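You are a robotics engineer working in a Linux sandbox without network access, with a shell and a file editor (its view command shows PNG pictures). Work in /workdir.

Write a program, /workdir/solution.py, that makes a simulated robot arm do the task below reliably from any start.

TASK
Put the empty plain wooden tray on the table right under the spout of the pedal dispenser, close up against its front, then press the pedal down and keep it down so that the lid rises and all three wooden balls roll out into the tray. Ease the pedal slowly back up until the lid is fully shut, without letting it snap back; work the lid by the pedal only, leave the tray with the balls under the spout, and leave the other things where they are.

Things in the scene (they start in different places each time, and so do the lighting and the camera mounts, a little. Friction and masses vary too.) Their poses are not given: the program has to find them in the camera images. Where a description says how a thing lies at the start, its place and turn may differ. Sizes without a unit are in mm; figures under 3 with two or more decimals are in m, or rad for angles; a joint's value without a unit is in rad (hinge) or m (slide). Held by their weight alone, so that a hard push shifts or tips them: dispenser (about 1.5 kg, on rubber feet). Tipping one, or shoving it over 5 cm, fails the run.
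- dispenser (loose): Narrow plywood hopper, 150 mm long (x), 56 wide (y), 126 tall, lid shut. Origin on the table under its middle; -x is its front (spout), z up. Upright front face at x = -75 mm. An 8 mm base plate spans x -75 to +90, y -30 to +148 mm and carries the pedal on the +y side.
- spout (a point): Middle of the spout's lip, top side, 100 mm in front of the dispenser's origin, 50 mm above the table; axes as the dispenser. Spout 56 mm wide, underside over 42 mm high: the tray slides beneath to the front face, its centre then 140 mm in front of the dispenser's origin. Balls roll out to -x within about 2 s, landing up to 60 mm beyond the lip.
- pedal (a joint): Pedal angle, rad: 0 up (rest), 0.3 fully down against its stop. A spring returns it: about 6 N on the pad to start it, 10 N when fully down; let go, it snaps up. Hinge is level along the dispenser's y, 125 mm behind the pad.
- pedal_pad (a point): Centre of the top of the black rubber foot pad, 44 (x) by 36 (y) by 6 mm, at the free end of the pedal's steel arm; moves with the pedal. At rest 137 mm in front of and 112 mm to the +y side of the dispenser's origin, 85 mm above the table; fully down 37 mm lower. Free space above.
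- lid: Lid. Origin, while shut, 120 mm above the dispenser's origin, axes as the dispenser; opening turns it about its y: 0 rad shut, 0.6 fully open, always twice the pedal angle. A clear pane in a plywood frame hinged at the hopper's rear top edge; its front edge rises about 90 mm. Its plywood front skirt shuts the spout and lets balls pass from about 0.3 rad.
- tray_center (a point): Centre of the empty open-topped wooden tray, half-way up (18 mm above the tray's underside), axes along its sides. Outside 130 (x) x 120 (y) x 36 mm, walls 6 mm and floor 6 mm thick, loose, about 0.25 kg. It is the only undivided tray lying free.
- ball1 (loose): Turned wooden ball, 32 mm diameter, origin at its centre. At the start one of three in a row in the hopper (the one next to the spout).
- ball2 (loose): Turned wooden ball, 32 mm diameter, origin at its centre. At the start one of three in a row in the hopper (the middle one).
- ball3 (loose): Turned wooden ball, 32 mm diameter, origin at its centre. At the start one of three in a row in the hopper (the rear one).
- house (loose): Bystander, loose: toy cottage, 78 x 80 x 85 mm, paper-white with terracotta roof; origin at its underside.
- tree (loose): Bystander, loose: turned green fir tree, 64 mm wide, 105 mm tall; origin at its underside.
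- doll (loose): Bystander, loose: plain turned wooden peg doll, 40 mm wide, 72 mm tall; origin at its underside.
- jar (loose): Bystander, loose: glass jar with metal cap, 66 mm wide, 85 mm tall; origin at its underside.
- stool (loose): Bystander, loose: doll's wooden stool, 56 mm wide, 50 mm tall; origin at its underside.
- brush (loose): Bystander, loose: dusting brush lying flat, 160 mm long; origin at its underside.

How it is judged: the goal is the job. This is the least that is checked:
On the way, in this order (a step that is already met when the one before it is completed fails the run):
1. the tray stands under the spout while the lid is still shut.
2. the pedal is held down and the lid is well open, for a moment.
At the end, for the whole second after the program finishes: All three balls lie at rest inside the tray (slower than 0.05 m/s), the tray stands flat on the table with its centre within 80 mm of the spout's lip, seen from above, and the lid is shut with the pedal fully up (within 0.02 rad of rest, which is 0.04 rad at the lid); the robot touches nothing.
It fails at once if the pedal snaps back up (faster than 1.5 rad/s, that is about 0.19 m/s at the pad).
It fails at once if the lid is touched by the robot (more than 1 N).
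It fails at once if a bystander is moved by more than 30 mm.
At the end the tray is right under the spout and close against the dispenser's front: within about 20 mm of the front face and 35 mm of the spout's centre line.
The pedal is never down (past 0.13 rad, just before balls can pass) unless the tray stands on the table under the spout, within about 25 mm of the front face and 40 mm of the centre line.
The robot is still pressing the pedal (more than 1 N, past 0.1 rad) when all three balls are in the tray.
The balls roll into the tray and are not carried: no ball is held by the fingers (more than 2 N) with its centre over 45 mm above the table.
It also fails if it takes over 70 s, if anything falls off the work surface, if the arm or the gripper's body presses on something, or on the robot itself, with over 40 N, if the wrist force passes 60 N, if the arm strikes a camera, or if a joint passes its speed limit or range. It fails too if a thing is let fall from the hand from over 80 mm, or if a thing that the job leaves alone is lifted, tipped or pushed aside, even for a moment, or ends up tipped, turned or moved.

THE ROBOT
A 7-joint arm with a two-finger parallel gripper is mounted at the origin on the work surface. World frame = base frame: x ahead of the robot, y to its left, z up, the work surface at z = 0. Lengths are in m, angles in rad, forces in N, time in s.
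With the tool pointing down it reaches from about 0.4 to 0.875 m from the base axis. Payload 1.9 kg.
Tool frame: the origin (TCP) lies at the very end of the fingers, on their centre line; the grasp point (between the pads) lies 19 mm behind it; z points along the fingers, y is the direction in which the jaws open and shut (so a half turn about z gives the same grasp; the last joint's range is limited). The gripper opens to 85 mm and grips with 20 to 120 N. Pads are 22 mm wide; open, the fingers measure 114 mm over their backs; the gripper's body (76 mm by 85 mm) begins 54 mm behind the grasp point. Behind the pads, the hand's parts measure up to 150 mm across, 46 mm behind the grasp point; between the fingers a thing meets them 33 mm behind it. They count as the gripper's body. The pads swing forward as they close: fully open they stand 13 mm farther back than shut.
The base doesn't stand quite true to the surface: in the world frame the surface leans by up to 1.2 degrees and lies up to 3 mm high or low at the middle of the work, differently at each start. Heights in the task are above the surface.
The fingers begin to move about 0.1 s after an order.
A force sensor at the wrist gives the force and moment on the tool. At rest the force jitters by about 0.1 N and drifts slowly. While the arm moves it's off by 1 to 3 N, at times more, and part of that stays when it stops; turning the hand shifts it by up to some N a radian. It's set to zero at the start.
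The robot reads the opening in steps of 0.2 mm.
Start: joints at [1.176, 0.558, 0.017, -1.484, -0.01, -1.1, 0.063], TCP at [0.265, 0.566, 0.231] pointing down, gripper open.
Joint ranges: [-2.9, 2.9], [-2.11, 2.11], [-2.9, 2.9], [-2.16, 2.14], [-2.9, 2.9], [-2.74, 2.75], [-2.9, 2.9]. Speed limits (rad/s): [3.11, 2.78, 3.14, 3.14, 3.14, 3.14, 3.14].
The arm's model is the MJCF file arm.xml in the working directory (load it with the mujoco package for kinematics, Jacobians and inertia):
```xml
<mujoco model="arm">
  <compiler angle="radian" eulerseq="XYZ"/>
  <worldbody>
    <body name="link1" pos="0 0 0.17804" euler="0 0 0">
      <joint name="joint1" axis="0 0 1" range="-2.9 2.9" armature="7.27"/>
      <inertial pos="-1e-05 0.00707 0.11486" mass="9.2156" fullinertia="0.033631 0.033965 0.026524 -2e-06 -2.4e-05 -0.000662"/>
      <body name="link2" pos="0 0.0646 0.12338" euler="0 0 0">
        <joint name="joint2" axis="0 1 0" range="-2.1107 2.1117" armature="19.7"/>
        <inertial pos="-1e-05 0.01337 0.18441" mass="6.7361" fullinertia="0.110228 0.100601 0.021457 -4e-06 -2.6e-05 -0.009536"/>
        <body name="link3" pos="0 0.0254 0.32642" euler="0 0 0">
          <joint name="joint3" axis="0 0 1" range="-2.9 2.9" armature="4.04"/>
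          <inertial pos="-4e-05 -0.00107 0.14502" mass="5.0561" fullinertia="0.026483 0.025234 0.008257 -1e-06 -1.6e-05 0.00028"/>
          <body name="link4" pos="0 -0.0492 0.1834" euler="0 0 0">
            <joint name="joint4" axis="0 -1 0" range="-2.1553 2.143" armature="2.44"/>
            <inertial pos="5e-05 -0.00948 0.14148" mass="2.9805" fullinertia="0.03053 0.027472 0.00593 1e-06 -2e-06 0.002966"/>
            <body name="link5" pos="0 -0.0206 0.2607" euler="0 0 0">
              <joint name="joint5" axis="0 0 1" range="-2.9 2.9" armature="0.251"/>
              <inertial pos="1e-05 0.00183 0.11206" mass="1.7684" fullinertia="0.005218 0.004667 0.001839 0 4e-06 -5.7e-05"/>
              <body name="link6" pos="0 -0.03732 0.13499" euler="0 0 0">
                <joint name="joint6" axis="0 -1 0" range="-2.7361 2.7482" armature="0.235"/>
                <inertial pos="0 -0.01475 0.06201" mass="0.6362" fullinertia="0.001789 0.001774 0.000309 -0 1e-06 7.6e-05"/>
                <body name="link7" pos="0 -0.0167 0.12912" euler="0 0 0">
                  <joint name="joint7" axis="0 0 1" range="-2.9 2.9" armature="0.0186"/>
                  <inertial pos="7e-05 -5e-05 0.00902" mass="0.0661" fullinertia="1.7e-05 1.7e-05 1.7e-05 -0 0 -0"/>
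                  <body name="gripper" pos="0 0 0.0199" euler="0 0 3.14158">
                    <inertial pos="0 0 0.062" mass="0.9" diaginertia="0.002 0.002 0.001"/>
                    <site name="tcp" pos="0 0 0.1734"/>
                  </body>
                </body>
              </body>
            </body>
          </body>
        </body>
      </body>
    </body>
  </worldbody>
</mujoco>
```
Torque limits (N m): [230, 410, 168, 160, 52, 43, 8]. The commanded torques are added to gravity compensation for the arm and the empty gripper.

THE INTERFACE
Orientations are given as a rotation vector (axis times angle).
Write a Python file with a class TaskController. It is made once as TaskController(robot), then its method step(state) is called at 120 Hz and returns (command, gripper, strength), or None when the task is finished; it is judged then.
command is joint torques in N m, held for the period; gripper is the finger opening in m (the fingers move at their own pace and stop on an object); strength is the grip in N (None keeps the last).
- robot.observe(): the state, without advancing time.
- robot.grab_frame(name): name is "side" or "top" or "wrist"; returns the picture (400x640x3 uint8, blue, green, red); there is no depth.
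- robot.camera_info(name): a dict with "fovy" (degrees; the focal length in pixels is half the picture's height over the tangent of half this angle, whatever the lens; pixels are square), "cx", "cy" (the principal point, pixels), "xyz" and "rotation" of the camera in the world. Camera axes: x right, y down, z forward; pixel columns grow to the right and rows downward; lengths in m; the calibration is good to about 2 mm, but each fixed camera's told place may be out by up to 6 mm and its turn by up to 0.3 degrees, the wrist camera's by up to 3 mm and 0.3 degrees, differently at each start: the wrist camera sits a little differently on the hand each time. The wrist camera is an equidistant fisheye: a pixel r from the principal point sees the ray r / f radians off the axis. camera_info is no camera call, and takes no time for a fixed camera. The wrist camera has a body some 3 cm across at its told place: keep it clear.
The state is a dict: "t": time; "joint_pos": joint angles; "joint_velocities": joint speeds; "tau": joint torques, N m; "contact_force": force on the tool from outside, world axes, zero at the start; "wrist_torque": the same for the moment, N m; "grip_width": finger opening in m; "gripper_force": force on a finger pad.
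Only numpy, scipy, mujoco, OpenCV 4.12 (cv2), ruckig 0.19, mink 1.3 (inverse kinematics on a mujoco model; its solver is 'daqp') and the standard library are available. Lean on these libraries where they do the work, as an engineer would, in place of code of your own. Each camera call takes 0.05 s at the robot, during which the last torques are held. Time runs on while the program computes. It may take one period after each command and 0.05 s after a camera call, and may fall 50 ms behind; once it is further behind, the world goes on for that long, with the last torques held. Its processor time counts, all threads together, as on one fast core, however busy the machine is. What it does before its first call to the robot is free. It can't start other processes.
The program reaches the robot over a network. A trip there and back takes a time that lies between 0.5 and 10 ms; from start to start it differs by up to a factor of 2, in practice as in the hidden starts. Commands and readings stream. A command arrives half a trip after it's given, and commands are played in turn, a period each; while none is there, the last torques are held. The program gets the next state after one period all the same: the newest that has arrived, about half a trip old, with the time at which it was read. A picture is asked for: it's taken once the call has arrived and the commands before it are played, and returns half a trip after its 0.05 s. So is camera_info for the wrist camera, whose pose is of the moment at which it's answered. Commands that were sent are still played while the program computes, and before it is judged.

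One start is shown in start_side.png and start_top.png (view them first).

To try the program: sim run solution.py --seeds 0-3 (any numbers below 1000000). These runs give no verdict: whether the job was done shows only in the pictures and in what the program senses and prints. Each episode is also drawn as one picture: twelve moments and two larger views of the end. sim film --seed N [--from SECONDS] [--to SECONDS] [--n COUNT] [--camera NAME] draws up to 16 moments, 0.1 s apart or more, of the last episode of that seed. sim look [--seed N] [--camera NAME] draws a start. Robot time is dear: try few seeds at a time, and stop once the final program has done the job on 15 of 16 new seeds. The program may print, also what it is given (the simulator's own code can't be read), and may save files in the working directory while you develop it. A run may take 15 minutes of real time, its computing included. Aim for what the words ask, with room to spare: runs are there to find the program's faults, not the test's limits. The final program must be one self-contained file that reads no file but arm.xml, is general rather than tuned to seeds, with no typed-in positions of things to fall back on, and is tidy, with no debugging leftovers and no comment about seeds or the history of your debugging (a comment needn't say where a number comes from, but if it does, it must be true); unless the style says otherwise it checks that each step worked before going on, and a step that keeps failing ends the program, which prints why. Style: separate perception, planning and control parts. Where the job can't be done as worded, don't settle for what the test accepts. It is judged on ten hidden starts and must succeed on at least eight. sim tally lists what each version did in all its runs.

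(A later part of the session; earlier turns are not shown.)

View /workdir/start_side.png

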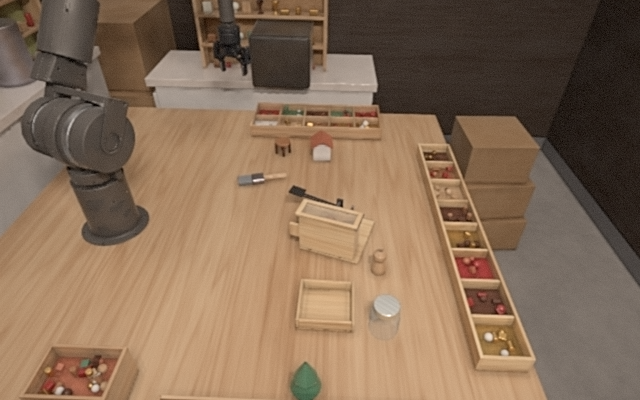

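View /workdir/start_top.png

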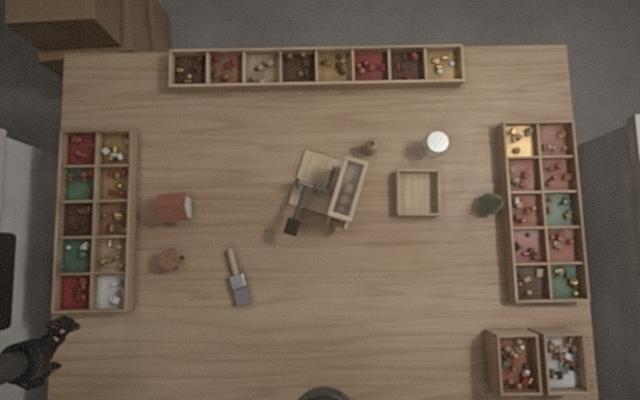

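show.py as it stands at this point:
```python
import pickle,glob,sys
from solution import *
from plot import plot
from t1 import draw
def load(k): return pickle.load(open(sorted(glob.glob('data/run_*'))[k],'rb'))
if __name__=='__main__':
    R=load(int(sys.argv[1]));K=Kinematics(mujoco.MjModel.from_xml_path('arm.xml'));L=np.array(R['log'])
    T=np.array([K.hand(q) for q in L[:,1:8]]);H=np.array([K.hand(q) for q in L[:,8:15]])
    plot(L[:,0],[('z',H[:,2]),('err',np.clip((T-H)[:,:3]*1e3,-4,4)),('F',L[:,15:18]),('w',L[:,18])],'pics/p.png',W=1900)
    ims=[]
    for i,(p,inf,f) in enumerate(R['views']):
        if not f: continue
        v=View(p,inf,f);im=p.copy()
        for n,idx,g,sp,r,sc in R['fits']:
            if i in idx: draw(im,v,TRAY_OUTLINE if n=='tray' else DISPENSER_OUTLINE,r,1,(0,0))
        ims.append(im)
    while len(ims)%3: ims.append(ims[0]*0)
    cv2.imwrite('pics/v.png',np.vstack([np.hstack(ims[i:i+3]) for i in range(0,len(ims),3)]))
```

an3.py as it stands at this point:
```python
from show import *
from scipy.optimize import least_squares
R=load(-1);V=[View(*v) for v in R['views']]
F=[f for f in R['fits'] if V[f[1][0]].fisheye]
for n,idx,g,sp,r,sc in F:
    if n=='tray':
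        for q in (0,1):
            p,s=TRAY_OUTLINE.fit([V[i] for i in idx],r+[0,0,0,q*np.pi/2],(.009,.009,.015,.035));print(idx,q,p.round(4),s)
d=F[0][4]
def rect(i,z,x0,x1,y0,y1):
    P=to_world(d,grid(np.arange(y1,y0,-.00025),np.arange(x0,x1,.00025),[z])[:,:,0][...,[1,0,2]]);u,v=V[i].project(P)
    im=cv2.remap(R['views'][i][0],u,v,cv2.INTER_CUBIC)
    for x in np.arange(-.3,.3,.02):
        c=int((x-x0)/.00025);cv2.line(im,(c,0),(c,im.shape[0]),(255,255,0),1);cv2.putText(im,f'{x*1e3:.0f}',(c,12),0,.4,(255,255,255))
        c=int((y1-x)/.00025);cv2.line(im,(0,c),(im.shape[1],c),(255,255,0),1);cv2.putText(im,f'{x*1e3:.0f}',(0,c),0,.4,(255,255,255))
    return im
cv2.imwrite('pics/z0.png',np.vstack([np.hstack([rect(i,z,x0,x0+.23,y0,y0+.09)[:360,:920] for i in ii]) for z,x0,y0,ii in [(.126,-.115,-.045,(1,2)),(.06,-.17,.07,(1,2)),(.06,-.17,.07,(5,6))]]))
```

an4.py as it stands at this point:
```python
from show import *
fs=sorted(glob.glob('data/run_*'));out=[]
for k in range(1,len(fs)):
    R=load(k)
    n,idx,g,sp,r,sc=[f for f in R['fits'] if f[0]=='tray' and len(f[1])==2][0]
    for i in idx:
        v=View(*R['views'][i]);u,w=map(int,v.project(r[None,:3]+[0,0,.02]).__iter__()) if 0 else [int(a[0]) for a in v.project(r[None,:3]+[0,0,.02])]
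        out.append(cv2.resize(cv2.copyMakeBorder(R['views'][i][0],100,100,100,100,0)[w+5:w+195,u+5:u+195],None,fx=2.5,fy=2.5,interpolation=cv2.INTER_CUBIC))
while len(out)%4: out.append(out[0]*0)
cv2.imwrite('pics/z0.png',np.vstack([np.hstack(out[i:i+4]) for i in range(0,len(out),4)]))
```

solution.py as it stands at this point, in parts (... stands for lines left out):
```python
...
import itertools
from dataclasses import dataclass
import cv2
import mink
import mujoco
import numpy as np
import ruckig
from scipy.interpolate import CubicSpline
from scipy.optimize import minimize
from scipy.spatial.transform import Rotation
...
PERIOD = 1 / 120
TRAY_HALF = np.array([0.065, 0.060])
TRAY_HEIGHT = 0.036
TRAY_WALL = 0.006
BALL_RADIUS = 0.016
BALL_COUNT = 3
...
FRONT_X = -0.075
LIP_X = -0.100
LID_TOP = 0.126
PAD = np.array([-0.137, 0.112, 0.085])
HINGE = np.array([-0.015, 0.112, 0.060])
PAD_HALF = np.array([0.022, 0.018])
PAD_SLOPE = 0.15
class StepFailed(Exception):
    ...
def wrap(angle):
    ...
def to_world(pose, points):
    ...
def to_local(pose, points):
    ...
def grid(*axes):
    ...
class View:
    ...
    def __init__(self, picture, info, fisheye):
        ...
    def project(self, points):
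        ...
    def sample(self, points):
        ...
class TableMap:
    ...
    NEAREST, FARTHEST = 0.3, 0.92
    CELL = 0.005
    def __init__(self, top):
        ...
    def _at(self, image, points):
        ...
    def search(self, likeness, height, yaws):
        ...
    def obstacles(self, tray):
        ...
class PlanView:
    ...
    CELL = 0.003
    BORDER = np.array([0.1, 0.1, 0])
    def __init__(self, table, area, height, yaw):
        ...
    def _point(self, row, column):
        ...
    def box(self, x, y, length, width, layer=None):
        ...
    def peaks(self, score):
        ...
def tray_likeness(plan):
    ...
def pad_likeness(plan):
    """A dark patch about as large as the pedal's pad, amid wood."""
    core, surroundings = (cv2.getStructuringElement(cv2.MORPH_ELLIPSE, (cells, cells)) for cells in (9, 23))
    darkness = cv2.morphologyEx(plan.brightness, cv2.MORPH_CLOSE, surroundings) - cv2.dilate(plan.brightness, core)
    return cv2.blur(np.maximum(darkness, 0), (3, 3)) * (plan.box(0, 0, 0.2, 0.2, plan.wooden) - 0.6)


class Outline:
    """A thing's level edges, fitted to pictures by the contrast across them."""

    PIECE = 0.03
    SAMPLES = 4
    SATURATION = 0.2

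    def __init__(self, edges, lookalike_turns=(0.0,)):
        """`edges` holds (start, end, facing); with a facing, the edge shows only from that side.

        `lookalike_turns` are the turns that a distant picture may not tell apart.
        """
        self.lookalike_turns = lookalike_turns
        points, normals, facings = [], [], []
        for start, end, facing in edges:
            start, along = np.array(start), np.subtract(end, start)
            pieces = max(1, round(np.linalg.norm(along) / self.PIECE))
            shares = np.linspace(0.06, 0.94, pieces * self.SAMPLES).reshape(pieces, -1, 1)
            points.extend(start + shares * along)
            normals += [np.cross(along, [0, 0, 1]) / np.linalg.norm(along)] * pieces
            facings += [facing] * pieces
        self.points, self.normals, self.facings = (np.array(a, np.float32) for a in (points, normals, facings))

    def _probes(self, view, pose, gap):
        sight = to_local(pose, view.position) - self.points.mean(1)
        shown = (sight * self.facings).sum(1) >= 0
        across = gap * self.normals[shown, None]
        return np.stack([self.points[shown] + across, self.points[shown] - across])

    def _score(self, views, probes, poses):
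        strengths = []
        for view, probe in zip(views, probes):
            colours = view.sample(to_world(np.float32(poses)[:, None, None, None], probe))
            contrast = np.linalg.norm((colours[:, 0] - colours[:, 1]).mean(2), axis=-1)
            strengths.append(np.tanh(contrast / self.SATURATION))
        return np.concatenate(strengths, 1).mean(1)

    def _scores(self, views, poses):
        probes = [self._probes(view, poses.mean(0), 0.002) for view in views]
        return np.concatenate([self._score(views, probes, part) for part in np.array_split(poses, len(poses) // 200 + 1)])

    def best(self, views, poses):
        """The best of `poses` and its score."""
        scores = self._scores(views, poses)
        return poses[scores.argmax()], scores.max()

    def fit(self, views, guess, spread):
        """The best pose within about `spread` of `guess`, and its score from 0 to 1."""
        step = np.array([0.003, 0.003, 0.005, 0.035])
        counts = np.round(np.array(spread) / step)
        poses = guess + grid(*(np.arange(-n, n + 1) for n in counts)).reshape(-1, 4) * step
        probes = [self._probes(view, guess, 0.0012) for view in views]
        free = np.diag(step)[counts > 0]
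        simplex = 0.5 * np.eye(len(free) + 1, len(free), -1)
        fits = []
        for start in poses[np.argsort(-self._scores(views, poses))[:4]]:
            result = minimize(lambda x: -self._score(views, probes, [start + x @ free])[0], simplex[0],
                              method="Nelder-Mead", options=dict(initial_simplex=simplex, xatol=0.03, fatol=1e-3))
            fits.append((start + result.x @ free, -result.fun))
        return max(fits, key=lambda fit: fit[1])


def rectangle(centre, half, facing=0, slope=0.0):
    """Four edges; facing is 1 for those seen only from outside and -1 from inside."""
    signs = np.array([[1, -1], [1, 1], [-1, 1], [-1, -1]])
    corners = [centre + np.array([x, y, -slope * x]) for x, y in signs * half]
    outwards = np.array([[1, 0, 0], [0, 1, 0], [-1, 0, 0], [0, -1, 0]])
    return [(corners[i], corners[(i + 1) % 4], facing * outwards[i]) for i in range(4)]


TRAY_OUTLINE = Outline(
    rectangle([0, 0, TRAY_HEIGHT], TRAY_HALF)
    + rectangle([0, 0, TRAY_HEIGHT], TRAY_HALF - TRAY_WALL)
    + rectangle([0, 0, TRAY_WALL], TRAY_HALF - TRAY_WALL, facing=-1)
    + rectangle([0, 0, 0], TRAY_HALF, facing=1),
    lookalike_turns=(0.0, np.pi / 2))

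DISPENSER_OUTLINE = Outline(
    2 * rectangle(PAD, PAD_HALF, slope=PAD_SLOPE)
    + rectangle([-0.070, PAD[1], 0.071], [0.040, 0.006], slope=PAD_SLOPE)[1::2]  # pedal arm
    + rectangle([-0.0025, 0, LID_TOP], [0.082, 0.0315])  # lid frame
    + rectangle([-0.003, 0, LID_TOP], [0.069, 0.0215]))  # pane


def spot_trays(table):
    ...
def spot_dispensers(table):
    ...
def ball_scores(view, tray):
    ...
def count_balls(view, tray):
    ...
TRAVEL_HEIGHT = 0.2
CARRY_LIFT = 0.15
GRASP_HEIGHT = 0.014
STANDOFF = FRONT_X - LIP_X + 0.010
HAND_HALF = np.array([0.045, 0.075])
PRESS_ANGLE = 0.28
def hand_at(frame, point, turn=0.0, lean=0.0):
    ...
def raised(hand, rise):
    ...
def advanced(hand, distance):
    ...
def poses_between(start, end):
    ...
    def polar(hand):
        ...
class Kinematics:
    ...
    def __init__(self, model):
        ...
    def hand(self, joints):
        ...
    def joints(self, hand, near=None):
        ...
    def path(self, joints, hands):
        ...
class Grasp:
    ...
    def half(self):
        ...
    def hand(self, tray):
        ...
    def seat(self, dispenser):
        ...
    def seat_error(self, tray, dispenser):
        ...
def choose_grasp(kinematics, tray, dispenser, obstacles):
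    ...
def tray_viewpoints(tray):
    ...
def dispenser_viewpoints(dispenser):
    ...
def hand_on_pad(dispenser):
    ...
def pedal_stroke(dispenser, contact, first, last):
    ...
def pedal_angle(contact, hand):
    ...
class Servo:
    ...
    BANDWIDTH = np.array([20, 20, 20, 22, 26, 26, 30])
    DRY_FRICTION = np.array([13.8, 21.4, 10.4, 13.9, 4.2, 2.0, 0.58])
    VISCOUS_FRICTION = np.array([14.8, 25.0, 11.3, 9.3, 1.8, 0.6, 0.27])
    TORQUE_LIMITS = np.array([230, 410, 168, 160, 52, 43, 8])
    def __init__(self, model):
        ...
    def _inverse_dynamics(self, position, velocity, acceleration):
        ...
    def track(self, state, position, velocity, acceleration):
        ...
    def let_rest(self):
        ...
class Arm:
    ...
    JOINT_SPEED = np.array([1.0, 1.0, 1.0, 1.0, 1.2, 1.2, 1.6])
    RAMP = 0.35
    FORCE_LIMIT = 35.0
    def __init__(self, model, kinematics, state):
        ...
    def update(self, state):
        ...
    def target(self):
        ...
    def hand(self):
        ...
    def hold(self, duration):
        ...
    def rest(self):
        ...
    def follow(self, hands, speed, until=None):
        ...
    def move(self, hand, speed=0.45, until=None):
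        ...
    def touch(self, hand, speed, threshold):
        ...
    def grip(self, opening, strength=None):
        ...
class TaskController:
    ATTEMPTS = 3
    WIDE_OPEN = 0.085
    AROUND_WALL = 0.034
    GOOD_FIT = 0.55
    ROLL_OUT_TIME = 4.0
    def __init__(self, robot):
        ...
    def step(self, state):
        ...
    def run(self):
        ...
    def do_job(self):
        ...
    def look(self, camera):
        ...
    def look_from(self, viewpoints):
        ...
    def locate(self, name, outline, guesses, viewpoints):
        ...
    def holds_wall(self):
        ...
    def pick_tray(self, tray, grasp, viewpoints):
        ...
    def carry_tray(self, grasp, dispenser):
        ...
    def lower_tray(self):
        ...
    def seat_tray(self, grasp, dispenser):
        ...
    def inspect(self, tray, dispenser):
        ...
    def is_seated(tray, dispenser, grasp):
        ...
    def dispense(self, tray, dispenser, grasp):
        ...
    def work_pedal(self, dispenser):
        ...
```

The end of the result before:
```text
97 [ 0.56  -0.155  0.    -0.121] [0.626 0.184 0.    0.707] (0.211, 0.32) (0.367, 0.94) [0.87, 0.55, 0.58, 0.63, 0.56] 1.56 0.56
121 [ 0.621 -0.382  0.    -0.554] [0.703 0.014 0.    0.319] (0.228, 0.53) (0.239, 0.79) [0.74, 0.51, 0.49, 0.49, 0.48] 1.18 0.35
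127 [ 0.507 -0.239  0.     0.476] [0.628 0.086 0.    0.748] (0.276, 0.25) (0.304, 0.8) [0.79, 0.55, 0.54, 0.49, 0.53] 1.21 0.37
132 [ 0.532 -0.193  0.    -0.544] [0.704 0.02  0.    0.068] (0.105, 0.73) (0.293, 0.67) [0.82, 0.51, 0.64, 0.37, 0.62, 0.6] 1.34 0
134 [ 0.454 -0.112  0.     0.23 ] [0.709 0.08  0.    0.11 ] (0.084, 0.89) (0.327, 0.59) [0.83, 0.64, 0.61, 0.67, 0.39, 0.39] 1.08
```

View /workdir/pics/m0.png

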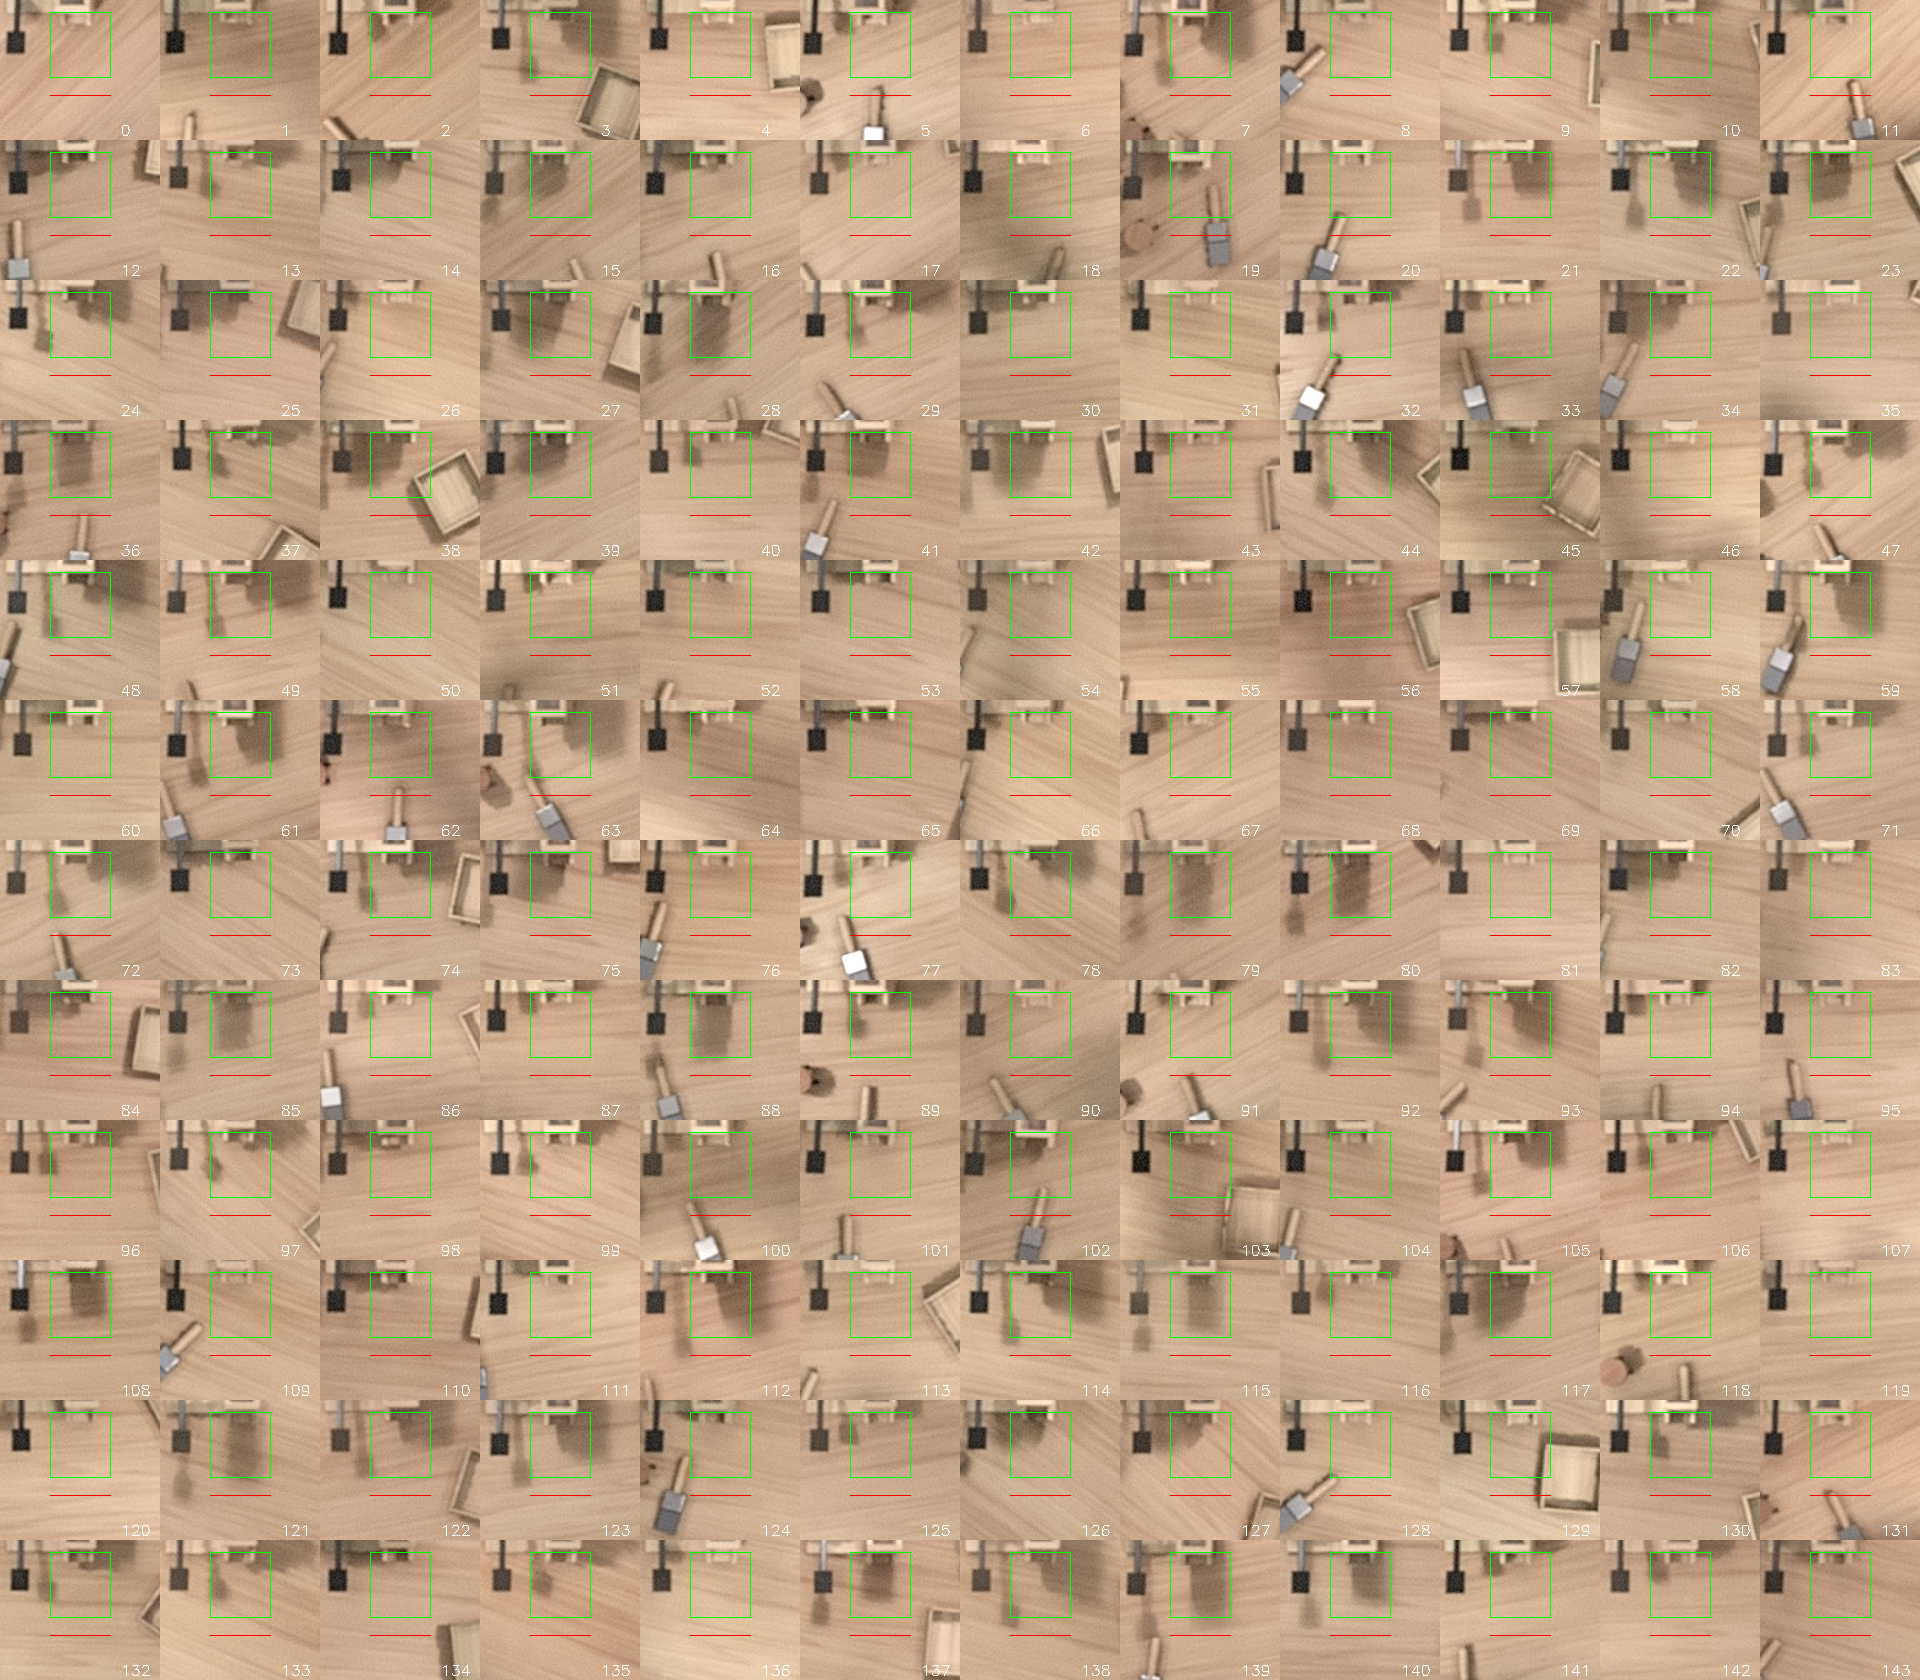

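```bash
cd /workdir; cat > an6.py <<'E'
from show import *
K=Kinematics(mujoco.MjModel.from_xml_path('arm.xml'));P=[]
for k,t0,t1 in ((2,17,24.5),(4,16,23.5)):
    R=load(k);L=np.array(R['log']);L=L[(L[:,0]>t0)][:900];d=[f for f in R['fits'] if f[0]=='disp' and len(f[1])==2][0][4]
    H=np.array([to_local(d,K.hand(q)[:3]) for q in L[:,8:15]]);F=to_local(d*[0,0,0,1],L[:,15:18])
    P+=[('x',H[:,0]),('F',F-F[0])]
plot(L[:,0]-L[0,0],P,'pics/p.png')
R=load(3);V=[View(*v) for v in R['views']];d=[f for f in R['fits'] if f[0]=='disp' and len(f[1])==2][0][4]
def rect(i,z,x0,x1,y0,y1):
    P=to_world(d,grid(np.arange(y1,y0,-.00025),np.arange(x0,x1,.00025),[z])[:,:,0][...,[1,0,2]]);u,v=V[i].project(P)
    im=cv2.remap(R['views'][i][0],u,v,cv2.INTER_CUBIC)
    for x in np.arange(-.4,.3,.02):
        c=int((x-x0)/.00025);cv2.line(im,(c,0),(c,im.shape[0]),(255,255,0),1);cv2.putText(im,f'{x*1e3:.0f}',(c,12),0,.4,(255,255,255))
        c=int((y1-x)/.00025);cv2.line(im,(0,c),(im.shape[1],c),(255,255,0),1);cv2.putText(im,f'{x*1e3:.0f}',(0,c),0,.4,(255,255,255))
    return im
cv2.imwrite('pics/z0.png',np.vstack([rect(i,.012,-.33,-.06,-.07,.02) for i in (1,2)]))
E
python an6.py
```

View /workdir/pics/p.png

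View /workdir/pics/z0.png

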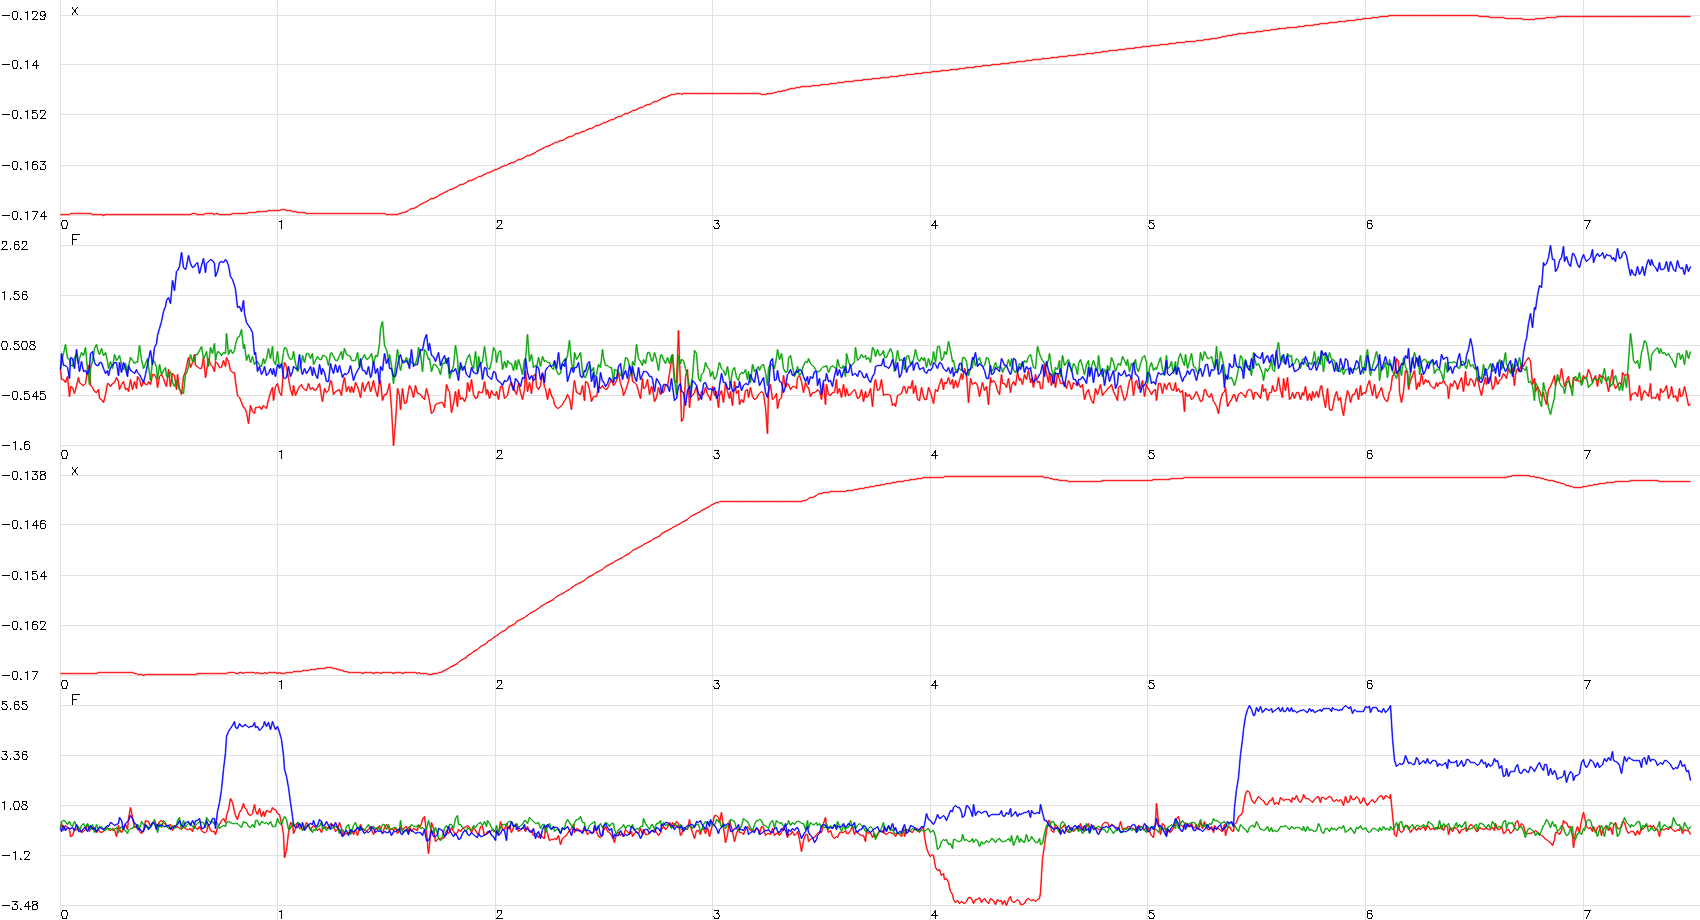

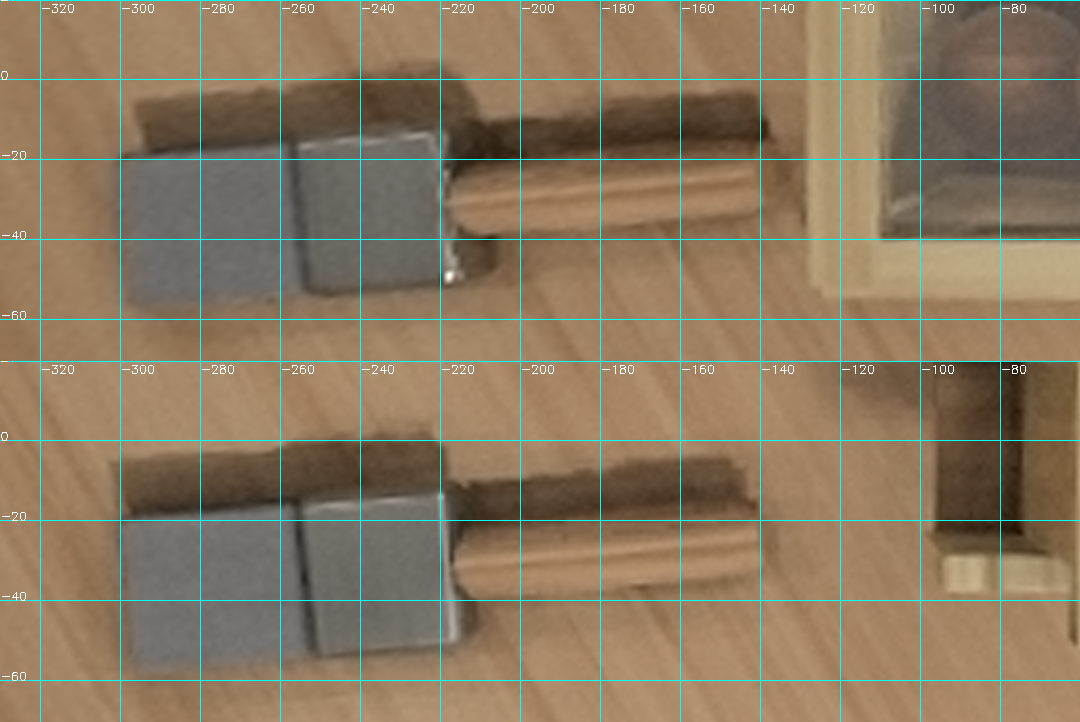

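```bash
cd /workdir; python - <<'E'
s=open('solution.py').read()
def rep(a,b):
    global s
    assert a in s,a
    s=s.replace(a,b)
a=s.index('class Outline:');b=s.index('    def _scores(')
s=s[:a]+'''class Outline:
    """A thing's level edges, fitted to pictures by the contrast across them.

    `edges` are told by any change of colour; `bright_edges` must be brighter on
    their right-hand side.  `lookalike_turns` are the turns of the thing that a
    distant picture may not tell apart.
    """

    PIECE = 0.03
    SAMPLES = 4

    def __init__(self, edges, bright_edges=(), lookalike_turns=(0.0,)):
        self.lookalike_turns = lookalike_turns
        points, normals, signed = [], [], []
        for index, (start, end) in enumerate([*edges, *bright_edges]):
            along = end - start
            pieces = max(1, round(np.linalg.norm(along) / self.PIECE))
            shares = np.linspace(0.06, 0.94, pieces * self.SAMPLES).reshape(pieces, -1, 1)
            points.extend(start + shares * along)
            normals += [np.cross(along, [0, 0, 1]) / np.linalg.norm(along)] * pieces
            signed += [index >= len(edges)] * pieces
        self.points, self.normals, self.signed = np.float32(points), np.float32(normals), np.array(signed)

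    def _scores(self, views, poses, gap):
        """For each pose, the mean contrast between points `gap` to either side of the edges, 1 at most."""
        across = gap * self.normals[:, None]
        probes = np.stack([self.points + across, self.points - across])
        scores = []
        for batch in np.array_split(np.float32(poses), len(poses) // 200 + 1):
            points = to_world(batch[:, None, None, None], probes)
            colours = np.stack([view.sample(points) for view in views])
            change = (colours[:, :, 0] - colours[:, :, 1]).mean(3)
            contrast = np.where(self.signed, change.mean(-1) / SS, np.linalg.norm(change, axis=-1) / 0.2)
            scores.append(np.tanh(contrast).mean((0, 2)))
        return np.concatenate(scores)

'''+s[s.index('    def best(self, views'):]
rep("scores = self._scores(views, poses)\n","scores = self._scores(views, poses, 0.002)\n")
rep("        probes = [self._probes(view, guess, 0.0012) for view in views]\n","")
rep("np.argsort(-self._scores(views, poses))","np.argsort(-self._scores(views, poses, 0.002))")
rep("-self._score(views, probes, [start + x @ free])[0]","-self._scores(views, [start + x @ free], 0.0012)[0]")
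a=s.index('def rectangle(');b=s.index('DISPENSER_OUTLINE =')
s=s[:a]+'''def rectangle(centre, half, slope=0.0):
    """Four edges, anticlockwise from the +x one."""
    corners = [centre + np.array([x, y, -slope * x]) for x, y in np.array([[1, -1], [1, 1], [-1, 1], [-1, -1]]) * half]
    return list(zip(corners, corners[1:] + corners[:1]))


SS=0.2
TRAY_OUTLINE = Outline(
    rectangle([0, 0, TRAY_HEIGHT], TRAY_HALF),
    bright_edges=rectangle([0, 0, TRAY_HEIGHT], TRAY_HALF - TRAY_WALL),
    lookalike_turns=(0.0, np.pi / 2))

'''+s[b:]
open('solution.py','w').write(s)
E
cat > an7.py <<'E'
from show import *
import solution as S
fs=sorted(glob.glob('data/run_*'))
for name,O,ss in [('in1',TRAY_OUTLINE,.2),('in2',Outline(rectangle([0,0,.036],TRAY_HALF),2*rectangle([0,0,.036],TRAY_HALF-.006)),.3),
   ('both',Outline(rectangle([0,0,.036],TRAY_HALF),2*rectangle([0,0,.036],TRAY_HALF-.006)+[(b,a) for a,b in rectangle([0,0,.036],TRAY_HALF)]),.25)]:
  S.SS=ss;print(name);out=[]
  for k in range(1,len(fs)):
    R=load(k);n,idx,g,sp,r,sc=[f for f in R['fits'] if f[0]=='tray' and len(f[1])==2][0];V=[View(*R['views'][i]) for i in idx]
    p,s=O.fit(V,g,(.018,.018,.01,.035));p2,s2=O.fit(V,g+[0,0,0,np.pi/2],(.018,.018,.01,.035))
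    P=p+grid(*[np.arange(-.015,.0151,.0015)]*3,[0]).reshape(-1,4);sc=O._scores(V,P,.0012);far=np.abs(P-p).max(1)>.005;i=np.argmax(sc*far)
    print(p.round(4),'vs old',((p-r)*1e3).round(1),round(s,2),'turned',round(s2,2),'rival',sc[i].round(2),((P[i]-p)*1e3).round(0))
    for v,i in zip(V,idx):
        u,w=[int(a[0]) for a in v.project(r[None,:3]+[0,0,.02])]
        im=cv2.resize(cv2.copyMakeBorder(R['views'][i][0],100,100,100,100,0)[w+5:w+195,u+5:u+195],None,fx=2.5,fy=2.5,interpolation=cv2.INTER_CUBIC);draw(im,v,O,p,2.5,(u-95,w-95));out.append(im)
while len(out)%4: out.append(out[0]*0)
cv2.imwrite('pics/z0.png',np.vstack([np.hstack(out[i:i+4]) for i in range(0,len(out),4)]))
E
python an7.py
```

View /workdir/pics/z0.png

```text
in1
[ 0.5263 -0.3175 -0.0012 -0.0873] vs old [0.3 0.3 0.9 7.5] 0.88 turned 0.61 rival 0.79 [-2.  0. -6.  0.]
[ 0.5056 -0.2179 -0.0035 -0.3866] vs old [-9.8  4.2  1.6 -2.2] 0.85 turned 0.66 rival 0.79 [  0.   0. -15.   0.]
[ 0.529  -0.24   -0.0046  0.4996] vs old [-4.6 -2.5  1.  -0.6] 0.87 turned 0.66 rival 0.71 [-2.  0. -6.  0.]
[ 0.6394 -0.1836 -0.002   0.4818] vs old [ 0.2 -0.5  0.6 -4.5] 0.9 turned 0.63 rival 0.73 [-2.  0. -6.  0.]
[ 0.4948 -0.3598 -0.0008 -0.2088] vs old [ 0.1 -0.3 14.1 -6.1] 0.78 turned 0.56 rival 0.75 [  0.   0. -15.   0.]
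in2
[ 0.5264 -0.3175 -0.0006 -0.0868] vs old [0.4 0.2 1.4 8. ] 0.78 turned 0.54 rival 0.68 [-2.  0. -6.  0.]
[ 0.5052 -0.2177 -0.003  -0.3869] vs old [-10.1   4.4   2.1  -2.6] 0.76 turned 0.55 rival 0.63 [-2.  0. -6.  0.]
[ 0.5291 -0.2401 -0.0042  0.4987] vs old [-4.6 -2.6  1.4 -1.4] 0.76 turned 0.58 rival 0.61 [-2.  0. -6.  0.]
[ 0.6394 -0.1836 -0.0014  0.4824] vs old [ 0.2 -0.4  1.1 -4. ] 0.81 turned 0.53 rival 0.64 [-2.  0. -6.  0.]
[ 4.950e-01 -3.598e-01  4.000e-04 -2.075e-01] vs old [ 0.3 -0.2 15.2 -4.9] 0.71 turned 0.49 rival 0.62 [  0.   0. -15.   0.]
both
[ 0.5263 -0.3175 -0.0013 -0.0886] vs old [0.3 0.2 0.8 6.2] 0.81 turned 0.49 rival 0.67 [-2.  0. -6.  0.]
[ 0.5055 -0.2179 -0.0032 -0.3872] vs old [-9.9  4.2  1.9 -2.9] 0.77 turned 0.47 rival 0.61 [-2.  0. -6.  0.]
[ 0.5292 -0.24   -0.0047  0.4998] vs old [-4.5 -2.5  0.9 -0.3] 0.81 turned 0.53 rival 0.63 [-2.  0. -6.  0.]
[ 0.6394 -0.1836 -0.002   0.4824] vs old [ 0.2 -0.4  0.5 -3.9] 0.82 turned 0.48 rival 0.64 [-2.  0. -6.  0.]
[ 4.949e-01 -3.598e-01 -4.000e-04 -2.080e-01] vs old [ 0.3 -0.2 14.5 -5.4] 0.69 turned 0.41 rival 0.57 [-2.  0. -6.  0.]
```

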